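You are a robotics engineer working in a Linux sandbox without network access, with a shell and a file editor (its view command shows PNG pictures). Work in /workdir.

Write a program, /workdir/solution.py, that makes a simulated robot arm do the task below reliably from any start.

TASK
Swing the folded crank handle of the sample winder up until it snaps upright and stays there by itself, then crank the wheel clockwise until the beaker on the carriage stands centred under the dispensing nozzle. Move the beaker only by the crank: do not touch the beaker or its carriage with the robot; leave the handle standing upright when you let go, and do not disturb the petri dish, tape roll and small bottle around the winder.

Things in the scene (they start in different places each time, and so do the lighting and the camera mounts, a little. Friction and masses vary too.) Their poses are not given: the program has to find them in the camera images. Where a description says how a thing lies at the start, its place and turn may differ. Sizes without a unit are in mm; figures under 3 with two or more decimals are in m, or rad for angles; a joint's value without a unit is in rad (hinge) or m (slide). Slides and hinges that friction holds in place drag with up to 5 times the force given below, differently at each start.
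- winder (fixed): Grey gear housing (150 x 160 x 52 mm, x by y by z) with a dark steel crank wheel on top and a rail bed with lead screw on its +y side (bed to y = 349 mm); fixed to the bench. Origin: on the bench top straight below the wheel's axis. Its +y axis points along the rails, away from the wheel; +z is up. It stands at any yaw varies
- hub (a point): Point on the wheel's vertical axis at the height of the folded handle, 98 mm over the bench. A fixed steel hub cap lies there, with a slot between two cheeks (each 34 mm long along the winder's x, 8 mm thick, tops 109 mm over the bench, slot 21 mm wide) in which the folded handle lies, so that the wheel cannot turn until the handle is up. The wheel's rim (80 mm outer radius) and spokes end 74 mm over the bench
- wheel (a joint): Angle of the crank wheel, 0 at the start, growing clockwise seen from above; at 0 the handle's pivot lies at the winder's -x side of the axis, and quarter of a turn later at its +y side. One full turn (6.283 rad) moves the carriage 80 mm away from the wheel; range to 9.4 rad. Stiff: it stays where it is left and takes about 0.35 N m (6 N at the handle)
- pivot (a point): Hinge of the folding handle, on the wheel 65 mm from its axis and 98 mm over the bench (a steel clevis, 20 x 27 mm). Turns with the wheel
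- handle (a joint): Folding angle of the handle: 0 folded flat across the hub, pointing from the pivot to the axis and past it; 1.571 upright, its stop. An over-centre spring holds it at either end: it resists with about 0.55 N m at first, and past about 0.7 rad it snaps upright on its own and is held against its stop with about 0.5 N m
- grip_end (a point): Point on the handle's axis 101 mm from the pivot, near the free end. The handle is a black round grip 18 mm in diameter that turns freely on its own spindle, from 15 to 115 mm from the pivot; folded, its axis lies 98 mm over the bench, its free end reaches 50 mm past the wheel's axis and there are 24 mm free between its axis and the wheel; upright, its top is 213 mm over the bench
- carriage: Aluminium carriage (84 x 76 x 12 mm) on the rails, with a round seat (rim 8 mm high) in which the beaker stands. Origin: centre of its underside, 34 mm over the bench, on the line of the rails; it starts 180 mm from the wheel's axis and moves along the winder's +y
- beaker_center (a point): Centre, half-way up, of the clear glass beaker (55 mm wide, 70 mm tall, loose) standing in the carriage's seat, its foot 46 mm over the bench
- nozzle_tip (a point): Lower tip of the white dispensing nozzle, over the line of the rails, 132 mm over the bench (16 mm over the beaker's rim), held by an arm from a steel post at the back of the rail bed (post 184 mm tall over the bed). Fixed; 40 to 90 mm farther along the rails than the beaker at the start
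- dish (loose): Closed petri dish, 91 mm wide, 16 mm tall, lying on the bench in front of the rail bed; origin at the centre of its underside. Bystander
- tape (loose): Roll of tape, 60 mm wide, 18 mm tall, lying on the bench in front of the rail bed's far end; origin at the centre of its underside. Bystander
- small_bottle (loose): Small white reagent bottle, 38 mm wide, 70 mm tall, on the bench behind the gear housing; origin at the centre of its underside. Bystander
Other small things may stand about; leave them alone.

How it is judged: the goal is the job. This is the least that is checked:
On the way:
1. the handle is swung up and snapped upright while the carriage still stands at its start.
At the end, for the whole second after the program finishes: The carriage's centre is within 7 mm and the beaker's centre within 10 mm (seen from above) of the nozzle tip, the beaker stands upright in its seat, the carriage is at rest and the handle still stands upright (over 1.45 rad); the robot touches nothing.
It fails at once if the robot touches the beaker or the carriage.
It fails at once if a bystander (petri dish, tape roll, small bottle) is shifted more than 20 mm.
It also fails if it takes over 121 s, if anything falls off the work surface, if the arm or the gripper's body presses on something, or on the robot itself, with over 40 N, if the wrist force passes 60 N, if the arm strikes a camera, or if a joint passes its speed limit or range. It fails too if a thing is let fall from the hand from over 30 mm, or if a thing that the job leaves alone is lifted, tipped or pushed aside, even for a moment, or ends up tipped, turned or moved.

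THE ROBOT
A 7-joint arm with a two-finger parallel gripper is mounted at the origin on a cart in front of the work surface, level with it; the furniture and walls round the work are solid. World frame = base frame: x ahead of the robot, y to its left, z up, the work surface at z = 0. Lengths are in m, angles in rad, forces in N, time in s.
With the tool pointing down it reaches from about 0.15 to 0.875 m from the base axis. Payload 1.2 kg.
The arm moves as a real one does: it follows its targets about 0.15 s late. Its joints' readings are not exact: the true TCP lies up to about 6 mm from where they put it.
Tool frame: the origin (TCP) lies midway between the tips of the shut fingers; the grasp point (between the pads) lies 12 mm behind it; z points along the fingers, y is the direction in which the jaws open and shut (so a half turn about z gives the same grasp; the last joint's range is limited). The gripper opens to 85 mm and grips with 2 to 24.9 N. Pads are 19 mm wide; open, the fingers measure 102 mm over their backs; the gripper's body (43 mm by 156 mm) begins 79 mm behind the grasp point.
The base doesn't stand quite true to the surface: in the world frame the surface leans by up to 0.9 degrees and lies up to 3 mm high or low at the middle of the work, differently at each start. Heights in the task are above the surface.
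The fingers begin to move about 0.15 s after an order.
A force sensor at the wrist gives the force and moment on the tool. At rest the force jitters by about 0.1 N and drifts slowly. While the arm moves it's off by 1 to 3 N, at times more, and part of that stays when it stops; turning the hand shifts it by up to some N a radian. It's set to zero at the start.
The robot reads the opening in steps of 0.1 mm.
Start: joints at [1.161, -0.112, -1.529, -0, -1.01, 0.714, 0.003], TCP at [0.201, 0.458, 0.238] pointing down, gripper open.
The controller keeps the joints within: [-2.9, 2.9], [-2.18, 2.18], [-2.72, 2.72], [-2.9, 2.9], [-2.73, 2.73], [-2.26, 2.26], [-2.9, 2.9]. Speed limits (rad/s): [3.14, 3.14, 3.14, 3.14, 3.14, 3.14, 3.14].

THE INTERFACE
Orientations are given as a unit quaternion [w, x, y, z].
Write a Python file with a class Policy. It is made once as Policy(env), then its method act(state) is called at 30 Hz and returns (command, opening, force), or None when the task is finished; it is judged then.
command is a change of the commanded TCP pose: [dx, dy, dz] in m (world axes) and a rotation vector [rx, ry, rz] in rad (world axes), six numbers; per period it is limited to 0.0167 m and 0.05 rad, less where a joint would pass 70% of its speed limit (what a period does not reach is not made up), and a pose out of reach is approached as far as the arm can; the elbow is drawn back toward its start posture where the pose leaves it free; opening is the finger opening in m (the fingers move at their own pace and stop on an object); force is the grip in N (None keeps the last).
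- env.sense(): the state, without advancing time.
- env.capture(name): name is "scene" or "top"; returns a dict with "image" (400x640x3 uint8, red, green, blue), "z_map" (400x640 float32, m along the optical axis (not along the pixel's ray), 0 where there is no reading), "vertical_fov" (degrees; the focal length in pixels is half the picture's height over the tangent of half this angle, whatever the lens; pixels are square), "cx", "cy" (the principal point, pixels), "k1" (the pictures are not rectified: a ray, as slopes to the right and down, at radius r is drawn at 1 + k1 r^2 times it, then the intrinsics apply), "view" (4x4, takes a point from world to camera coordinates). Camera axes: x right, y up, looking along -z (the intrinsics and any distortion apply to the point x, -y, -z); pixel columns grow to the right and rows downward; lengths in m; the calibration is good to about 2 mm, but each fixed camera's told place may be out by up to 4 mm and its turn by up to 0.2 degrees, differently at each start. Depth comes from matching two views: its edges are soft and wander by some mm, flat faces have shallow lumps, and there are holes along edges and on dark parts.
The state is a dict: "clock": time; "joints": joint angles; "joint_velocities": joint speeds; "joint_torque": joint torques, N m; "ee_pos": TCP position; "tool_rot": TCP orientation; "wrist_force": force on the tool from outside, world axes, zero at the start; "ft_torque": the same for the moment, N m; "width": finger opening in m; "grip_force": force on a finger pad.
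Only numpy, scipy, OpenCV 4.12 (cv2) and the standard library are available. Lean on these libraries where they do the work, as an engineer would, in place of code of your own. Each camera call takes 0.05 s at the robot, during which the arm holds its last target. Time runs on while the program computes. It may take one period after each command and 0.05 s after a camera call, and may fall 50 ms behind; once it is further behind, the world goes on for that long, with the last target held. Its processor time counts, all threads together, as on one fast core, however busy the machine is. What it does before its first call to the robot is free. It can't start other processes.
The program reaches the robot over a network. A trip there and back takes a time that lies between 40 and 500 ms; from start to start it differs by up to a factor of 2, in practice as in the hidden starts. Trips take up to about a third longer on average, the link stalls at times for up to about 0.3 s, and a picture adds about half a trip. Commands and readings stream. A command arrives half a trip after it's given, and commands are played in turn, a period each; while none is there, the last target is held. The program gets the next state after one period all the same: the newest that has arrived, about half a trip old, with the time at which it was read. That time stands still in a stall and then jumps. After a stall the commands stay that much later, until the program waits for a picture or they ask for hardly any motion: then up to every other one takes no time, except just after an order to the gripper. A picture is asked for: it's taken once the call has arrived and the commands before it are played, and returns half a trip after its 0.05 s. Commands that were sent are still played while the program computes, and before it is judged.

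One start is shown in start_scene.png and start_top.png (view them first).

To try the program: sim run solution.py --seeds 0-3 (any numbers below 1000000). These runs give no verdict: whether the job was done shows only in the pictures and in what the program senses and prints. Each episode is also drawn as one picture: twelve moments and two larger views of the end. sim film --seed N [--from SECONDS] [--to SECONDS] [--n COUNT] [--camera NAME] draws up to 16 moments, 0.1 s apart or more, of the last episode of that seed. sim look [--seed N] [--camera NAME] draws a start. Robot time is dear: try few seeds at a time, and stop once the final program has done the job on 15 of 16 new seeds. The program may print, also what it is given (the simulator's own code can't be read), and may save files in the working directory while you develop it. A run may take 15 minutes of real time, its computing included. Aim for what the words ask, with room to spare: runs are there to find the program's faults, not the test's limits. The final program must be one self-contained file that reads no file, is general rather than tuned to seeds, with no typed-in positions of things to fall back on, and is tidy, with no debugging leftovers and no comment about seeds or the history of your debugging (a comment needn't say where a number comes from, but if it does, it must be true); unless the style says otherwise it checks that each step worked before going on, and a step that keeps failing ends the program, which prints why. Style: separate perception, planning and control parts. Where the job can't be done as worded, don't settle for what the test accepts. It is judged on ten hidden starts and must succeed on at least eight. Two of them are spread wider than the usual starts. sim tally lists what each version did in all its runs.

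View /workdir/start_scene.png

View /workdir/start_top.png

```bash
cd /workdir; ls -la; sim --help; sim run --help; sim look --help; sim film --help; nproc; python3 -V; python3 -c "import matplotlib"
```

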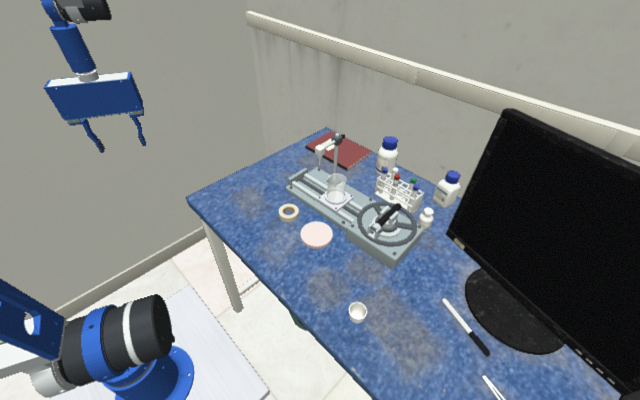

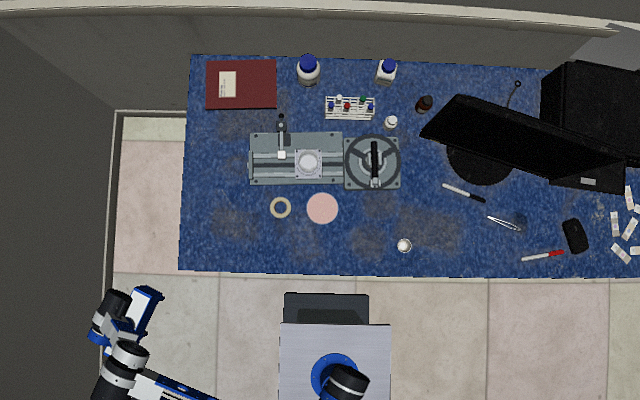

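```text
total 844
drwxr-xr-x  3 agent agent   4096 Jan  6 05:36 .
drwxr-xr-x 23 root  root    4096 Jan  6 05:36 ..
drwxr-xr-x  2 agent agent   4096 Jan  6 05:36 pics
-rw-r--r--  1 agent agent 387767 Jan  1  1970 start_scene.png
-rw-r--r--  1 agent agent 462433 Jan  1  1970 start_top.png
usage: sim [-h] {run,look,film,tally} ...

positional arguments:
  {run,look,film,tally}

options:
  -h, --help            show this help message and exit
usage: sim run [-h] [--seeds SEEDS] [--film] program

positional arguments:
  program

options:
  -h, --help     show this help message and exit
  --seeds SEEDS
  --film
usage: sim look [-h] [--seed SEED] [--camera CAMERA]

options:
  -h, --help       show this help message and exit
  --seed SEED
  --camera CAMERA
usage: sim film [-h] [--seed SEED] [--from START] [--to STOP] [--n N]
                [--camera CAMERA]

options:
  -h, --help       show this help message and exit
  --seed SEED
  --from START
  --to STOP
  --n N
  --camera CAMERA
4
Python 3.13.15
Traceback (most recent call last):
  File "<string>", line 1, in <module>
    import matplotlib
ModuleNotFoundError: No module named 'matplotlib'
```

```bash
cd /workdir; mkdir -p dev data; cat > dev/cap.py <<'E'
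import numpy as np, pickle, time, os
class Policy:
    def __init__(s, env):
        s.env=env
    def act(s, st):
        out={'state':st,'top':[],'scene':[]}
        for i in range(3):
            for n in ('top','scene'):
                out[n].append(s.env.capture(n))
        print(st, s.env.sense()['clock'])
        k=len([f for f in os.listdir('data') if f.startswith('cap')])
        pickle.dump(out,open('data/cap_%d_%d.pkl'%(time.time()*1000,os.getpid()),'wb'))
        for n in ('top','scene'):
            print({k:v for k,v in out[n][0].items() if k not in('image','z_map')})
        return None
E
time sim run dev/cap.py --seeds 0-7; ls -la data pics
```

```text
seed 0: ran (5.16 s)
  peaks (forces smoothed over 0.04 s; joint_speed as a share of its limit): {'wrist_N': 0.09, 'joint_speed': 0.0}
  printed:
    {'clock': 0.0, 'joints': array([ 1.16400752, -0.10795662, -1.52939744,  0.00287506, -1.01570367,
            0.71107326,  0.00361182]), 'joint_velocities': array([-1.39178833e-03, -3.89863549e-04,  2.21227283e-04, -1.65466931e-03,
           -2.87028412e-03,  2.94418798e-03,  8.01624958e-05]), 'joint_torque': array([-4.58124107e-02, -1.29202602e+01,  1.80104275e+01, -2.84814757e-01,
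            1.23795446e+00,  6.96748592e-02,  6.66153574e-03]), 'ee_pos': array([0.1975968 , 0.45777861, 0.23622575]), 'tool_rot': array([-3.54703569e-03, -5.48368684e-01,  8.36228913e-01, -6.40414391e-04]), 'wrist_force': array([0., 0., 0.]), 'ft_torque': array([-0.00232771, -0.00150565, -0.00350125]), 'grip_force': 0.0, 'width': 0.084668} 3.65
    {'vertical_fov': 44.271786466565494, 'cx': 316.26519577030336, 'cy': 189.0511314803836, 'k1': -0.13549765186599436, 'view': array([[ 0.00408382, -0.99997156, -0.00634017,  0.09767876],
           [ 0.99452779,  0.00339955,  0.104417  , -0.54007089],
           [-0.10439248, -0.00673189,  0.99451339, -1.36259323],
           [ 0.        ,  0.        ,  0.        ,  1.        ]])}
    {'vertical_fov': 66.71462641330541, 'cx': 318.56576213006673, 'cy': 198.9112945485263, 'k1': 0.0140750046462053, 'view': array([[ 0.69212775, -0.72114526, -0.0301445 , -0.29684884],
           [ 0.50353579,  0.45250929,  0.73599392, -0.36159646],
           [-0.51711786, -0.52458065,  0.67631669, -0.60440695],
           [ 0.        ,  0.        ,  0.        ,  1.        ]])}
seed 1: ran (5.18 s)
  peaks (forces smoothed over 0.04 s; joint_speed as a share of its limit): {'wrist_N': 0.32, 'joint_speed': 0.01}
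  printed:
    {'clock': 0.0, 'joints': array([ 1.16401161, -0.10783342, -1.53379705,  0.00298358, -1.01552471,
            0.71111986,  0.00272519]), 'joint_velocities': array([-0.00445584,  0.00042235, -0.0029707 , -0.00036531, -0.00375853,
            0.00481316, -0.00133359]), 'joint_torque': array([-1.83125782e-01, -1.27757782e+01,  1.52736234e+01, -3.66497587e-01,
            1.27226019e+00,  4.09828903e-02,  6.52949024e-03]), 'ee_pos': array([0.19699252, 0.456494  , 0.23381486]), 'tool_rot': array([-0.00540929, -0.54873973,  0.8359738 , -0.00180285]), 'wrist_force': array([0., 0., 0.]), 'ft_torque': array([ 0.00345506, -0.00790503,  0.00233878]), 'grip_force': 0.0, 'width': 0.084668} 3.6833
    {'vertical_fov': 44.271786466565494, 'cx': 316.26519577030336, 'cy': 189.0511314803836, 'k1': -0.13549765186599436, 'view': array([[-0.01924644, -0.99978694,  0.00746037,  0.08928178],
           [ 0.99752923, -0.01869767,  0.06771874, -0.50642264],
           [-0.06756482,  0.00874528,  0.99767656, -1.37731166],
           [ 0.        ,  0.        ,  0.        ,  1.        ]])}
    {'vertical_fov': 66.71462641330541, 'cx': 318.56576213006673, 'cy': 198.9112945485263, 'k1': 0.0140750046462053, 'view': array([[ 0.69519831, -0.7187349 , -0.01092983, -0.30801255],
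           [ 0.49463345,  0.46729206,  0.73278638, -0.38428185],
           [-0.52157172, -0.51483811,  0.68037097, -0.58614264],
           [ 0.        ,  0.        ,  0.        ,  1.        ]])}
seed 2: ran (4.4 s)
  peaks (forces smoothed over 0.04 s; joint_speed as a share of its limit): {'wrist_N': 0.11, 'joint_speed': 0.0}
  printed:
    {'clock': 0.0, 'joints': array([ 1.16149778, -0.10793154, -1.52942101,  0.002902  , -1.01575625,
            0.71114774,  0.00347522]), 'joint_velocities': array([ 3.22226888e-04,  6.92391731e-04,  7.45905169e-04, -5.73551414e-04,
            1.35489074e-03,  9.33728869e-05,  6.51076735e-05]), 'joint_torque': array([-1.68126857e-02, -1.29665527e+01,  1.80164700e+01, -2.89443785e-01,
            1.24025812e+00,  8.38071478e-02, -1.14561739e-03]), 'ee_pos': array([0.19871469, 0.45723906, 0.23619619]), 'tool_rot': array([-3.62856728e-03, -5.47377646e-01,  8.36877585e-01, -6.72938081e-04]), 'wrist_force': array([0., 0., 0.]), 'ft_torque': array([ 0.00087015,  0.00453961, -0.00247244]), 'grip_force': 0.0, 'width': 0.084668} 2.9333
    {'vertical_fov': 44.271786466565494, 'cx': 316.26519577030336, 'cy': 189.0511314803836, 'k1': -0.13549765186599436, 'view': array([[-0.02898627, -0.99945606, -0.01572858,  0.10262206],
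           [ 0.99425227, -0.03045063,  0.10264104, -0.51980071],
           [-0.10306415, -0.012663  ,  0.9945941 , -1.38452685],
           [ 0.        ,  0.        ,  0.        ,  1.        ]])}
    {'vertical_fov': 66.71462641330541, 'cx': 318.56576213006673, 'cy': 198.9112945485263, 'k1': 0.0140750046462053, 'view': array([[ 0.69994561, -0.71419137, -0.00261287, -0.3114109 ],
           [ 0.48506196,  0.47269496,  0.73571351, -0.35182939],
           [-0.52420515, -0.51622685,  0.67728783, -0.60972859],
           [ 0.        ,  0.        ,  0.        ,  1.        ]])}
seed 3: ran (4.13 s)
  peaks (forces smoothed over 0.04 s; joint_speed as a share of its limit): {'wrist_N': 0.27, 'joint_speed': 0.01}
  printed:
    {'clock': 0.0, 'joints': array([ 1.15805008, -0.10788461, -1.53384751,  0.00280783, -1.01572365,
            0.71111462,  0.00337798]), 'joint_velocities': array([-0.00111761, -0.00013864, -0.00418271, -0.00145304, -0.01514171,
            0.00286353,  0.00046285]), 'joint_torque': array([ 2.06391258e-01, -1.30262248e+01,  1.52836858e+01, -2.55992724e-01,
            1.23287769e+00,  9.51399544e-02,  8.03927605e-03]), 'ee_pos': array([0.19973766, 0.4551934 , 0.23379701]), 'tool_rot': array([-0.00544705, -0.54596089,  0.83779077, -0.00191408]), 'wrist_force': array([0., 0., 0.]), 'ft_torque': array([-0.0022995 , -0.00319671, -0.00488833]), 'grip_force': 0.0, 'width': 0.084668} 2.6917
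    {'vertical_fov': 44.271786466565494, 'cx': 316.26519577030336, 'cy': 189.0511314803836, 'k1': -0.13549765186599436, 'view': array([[-0.01245228, -0.99987946, -0.00927405,  0.09527273],
           [ 0.99466062, -0.01333646,  0.10233469, -0.51780707],
           [-0.10244604, -0.00795023,  0.99470679, -1.37740398],
           [ 0.        ,  0.        ,  0.        ,  1.        ]])}
    {'vertical_fov': 66.71462641330541, 'cx': 318.56576213006673, 'cy': 198.9112945485263, 'k1': 0.0140750046462053, 'view': array([[ 0.72941753, -0.68350224,  0.02783439, -0.31246707],
           [ 0.43941263,  0.49933928,  0.74671067, -0.35386579],
           [-0.52427722, -0.53243307,  0.66456635, -0.59850171],
           [ 0.        ,  0.        ,  0.        ,  1.        ]])}
seed 4: ran (4.92 s)
  peaks (forces smoothed over 0.04 s; joint_speed as a share of its limit): {'wrist_N': 0.11, 'joint_speed': 0.0}
  printed:
    {'clock': 0.0, 'joints': array([ 1.16412034, -0.10790599, -1.52944121,  0.00307241, -1.0157278 ,
            0.71123819,  0.00322605]), 'joint_velocities': array([ 0.00105586, -0.00062524,  0.00079042,  0.00686621, -0.00255324,
            0.00143021,  0.00090604]), 'joint_torque': array([-1.16581015e-01, -1.26976723e+01,  1.80287086e+01, -3.37455598e-01,
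            1.27103540e+00,  3.38715115e-02, -2.89542253e-03]), 'ee_pos': array([0.19744186, 0.45776641, 0.23617485]), 'tool_rot': array([-3.71913365e-03, -5.48589400e-01,  8.36083388e-01, -6.36666432e-04]), 'wrist_force': array([0., 0., 0.]), 'ft_torque': array([ 0.00907967, -0.0065214 ,  0.00975053]), 'grip_force': 0.0, 'width': 0.084668} 3.4333
    {'vertical_fov': 44.271786466565494, 'cx': 316.26519577030336, 'cy': 189.0511314803836, 'k1': -0.13549765186599436, 'view': array([[-0.03094561, -0.99949344,  0.00743151,  0.09607501],
           [ 0.99460129, -0.03005565,  0.0993224 , -0.54500593],
           [-0.09904873,  0.01046498,  0.99502755, -1.36117792],
           [ 0.        ,  0.        ,  0.        ,  1.        ]])}
    {'vertical_fov': 66.71462641330541, 'cx': 318.56576213006673, 'cy': 198.9112945485263, 'k1': 0.0140750046462053, 'view': array([[ 6.90342352e-01, -7.23482747e-01, -3.88798531e-04,
            -3.08292317e-01],
           [ 5.11629033e-01,  4.87812866e-01,  7.07300743e-01,
            -3.76265098e-01],
           [-5.11530224e-01, -4.88478579e-01,  7.06912659e-01,
            -6.12534627e-01],
           [ 0.00000000e+00,  0.00000000e+00,  0.00000000e+00,
             1.00000000e+00]])}
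seed 5: ran (3.93 s)
  peaks (forces smoothed over 0.04 s; joint_speed as a share of its limit): {'wrist_N': 0.31, 'joint_speed': 0.01}
  printed:
    {'clock': 0.0, 'joints': array([ 1.1640847 , -0.10793055, -1.53385097,  0.00291219, -1.01580605,
            0.7110994 ,  0.00341285]), 'joint_velocities': array([-0.0003584 , -0.00140126, -0.00447989,  0.00104739, -0.00983439,
            0.00728368, -0.00073564]), 'joint_torque': array([-5.68511491e-02, -1.30613980e+01,  1.52928998e+01, -3.09555347e-01,
            1.22342880e+00,  9.41017372e-02,  9.58444048e-03]), 'ee_pos': array([0.19693536, 0.4563789 , 0.23381089]), 'tool_rot': array([-0.00547994, -0.54847823,  0.83614473, -0.00189437]), 'wrist_force': array([0., 0., 0.]), 'ft_torque': array([-0.00076734,  0.00205392,  0.00329245]), 'grip_force': 0.0, 'width': 0.084668} 2.4917
    {'vertical_fov': 44.271786466565494, 'cx': 316.26519577030336, 'cy': 189.0511314803836, 'k1': -0.13549765186599436, 'view': array([[-0.0188916 , -0.9997601 , -0.01108364,  0.09449606],
           [ 0.99337936, -0.02002512,  0.11312134, -0.52929178],
           [-0.11331615, -0.00887321,  0.99351936, -1.38180746],
           [ 0.        ,  0.        ,  0.        ,  1.        ]])}
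    {'vertical_fov': 66.71462641330541, 'cx': 318.56576213006673, 'cy': 198.9112945485263, 'k1': 0.0140750046462053, 'view': array([[ 0.67653032, -0.73613461, -0.02031158, -0.29304585],
           [ 0.48901365,  0.42845406,  0.75979785, -0.39589195],
           [-0.55061091, -0.52395892,  0.64984204, -0.56809588],
           [ 0.        ,  0.        ,  0.        ,  1.        ]])}
seed 6: ran (4.88 s)
  peaks (forces smoothed over 0.04 s; joint_speed as a share of its limit): {'wrist_N': 0.36, 'joint_speed': 0.01}
  printed:
    {'clock': 0.0, 'joints': array([ 1.16410343, -0.10787582, -1.53381735,  0.00321345, -1.01569029,
            0.71117128,  0.00292322]), 'joint_velocities': array([ 0.00072525,  0.00140102, -0.00325533,  0.01183487, -0.00986219,
            0.00457841,  0.00142099]), 'joint_torque': array([-1.45480962e-01, -1.28364868e+01,  1.52750668e+01, -3.71039662e-01,
            1.25094619e+00,  5.36002430e-02,  1.46579244e-03]), 'ee_pos': array([0.19682797, 0.45646657, 0.23381101]), 'tool_rot': array([-0.00555295, -0.54870949,  0.8359928 , -0.00176252]), 'wrist_force': array([0., 0., 0.]), 'ft_torque': array([0.00399454, 0.00145366, 0.0018527 ]), 'grip_force': 0.0, 'width': 0.084668} 3.4083
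    {'vertical_fov': 44.271786466565494, 'cx': 316.26519577030336, 'cy': 189.0511314803836, 'k1': -0.13549765186599436, 'view': array([[ 0.02392258, -0.9996952 , -0.00610075,  0.06722234],
           [ 0.99591734,  0.02329997,  0.08721104, -0.51973084],
           [-0.08704231, -0.00816215,  0.99617118, -1.39384026],
           [ 0.        ,  0.        ,  0.        ,  1.        ]])}
    {'vertical_fov': 66.71462641330541, 'cx': 318.56576213006673, 'cy': 198.9112945485263, 'k1': 0.0140750046462053, 'view': array([[ 0.68653052, -0.72668362, -0.02463244, -0.29584052],
           [ 0.51283731,  0.45992875,  0.72488858, -0.4027845 ],
           [-0.51543549, -0.51029057,  0.68842559, -0.60197338],
           [ 0.        ,  0.        ,  0.        ,  1.        ]])}
seed 7: ran (4.25 s)
  peaks (forces smoothed over 0.04 s; joint_speed as a share of its limit): {'wrist_N': 0.37, 'joint_speed': 0.01}
  printed:
    {'clock': 0.0, 'joints': array([ 1.15813351, -0.10791065, -1.53389366,  0.00282201, -1.01584082,
            0.71114977,  0.00330455]), 'joint_velocities': array([ 3.02080019e-05,  1.77574431e-03, -8.35019656e-04, -1.33760237e-03,
           -5.05241373e-03,  4.43386919e-03, -8.16385698e-04]), 'joint_torque': array([ 4.40980331e-02, -1.30922081e+01,  1.52825105e+01, -2.75476672e-01,
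            1.21262886e+00,  9.66093310e-02,  7.20959493e-03]), 'ee_pos': array([0.19966457, 0.45514443, 0.23377556]), 'tool_rot': array([-0.00552296, -0.5460273 ,  0.8377469 , -0.00195556]), 'wrist_force': array([0., 0., 0.]), 'ft_torque': array([-0.00487604,  0.00326541,  0.0088462 ]), 'grip_force': 0.0, 'width': 0.084668} 2.8
    {'vertical_fov': 44.271786466565494, 'cx': 316.26519577030336, 'cy': 189.0511314803836, 'k1': -0.13549765186599436, 'view': array([[-0.01557812, -0.99975539,  0.01569958,  0.06889919],
           [ 0.99579242, -0.01409446,  0.09054728, -0.51185638],
           [-0.09030385,  0.01704408,  0.9957684 , -1.36261019],
           [ 0.        ,  0.        ,  0.        ,  1.        ]])}
    {'vertical_fov': 66.71462641330541, 'cx': 318.56576213006673, 'cy': 198.9112945485263, 'k1': 0.0140750046462053, 'view': array([[ 0.66481284, -0.74685049, -0.01543461, -0.3006774 ],
           [ 0.48667129,  0.41735281,  0.7674423 , -0.38153144],
           [-0.56672298, -0.51771708,  0.6409322 , -0.57891804],
           [ 0.        ,  0.        ,  0.        ,  1.        ]])}
8 run
data:
total 84040
drwxr-xr-x 2 agent agent     4096 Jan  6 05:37 .
drwxr-xr-x 5 agent agent     4096 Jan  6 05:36 ..
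-rw-r--r-- 1 agent agent 10754740 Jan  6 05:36 cap_1799213818828_884.pkl
-rw-r--r-- 1 agent agent 10754740 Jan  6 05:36 cap_1799213819051_882.pkl
-rw-r--r-- 1 agent agent 10754740 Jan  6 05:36 cap_1799213819542_878.pkl
-rw-r--r-- 1 agent agent 10754740 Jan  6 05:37 cap_1799213820654_880.pkl
-rw-r--r-- 1 agent agent 10754740 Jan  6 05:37 cap_1799213831706_916.pkl
-rw-r--r-- 1 agent agent 10754740 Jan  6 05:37 cap_1799213831816_922.pkl
-rw-r--r-- 1 agent agent 10754740 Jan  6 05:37 cap_1799213831957_913.pkl
-rw-r--r-- 1 agent agent 10754740 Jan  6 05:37 cap_1799213833184_919.pkl

pics:
total 8
drwxr-xr-x 2 agent agent 4096 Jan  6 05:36 .
drwxr-xr-x 5 agent agent 4096 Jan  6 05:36 ..

real	0m27.565s
user	0m0.043s
sys	0m0.008s
```

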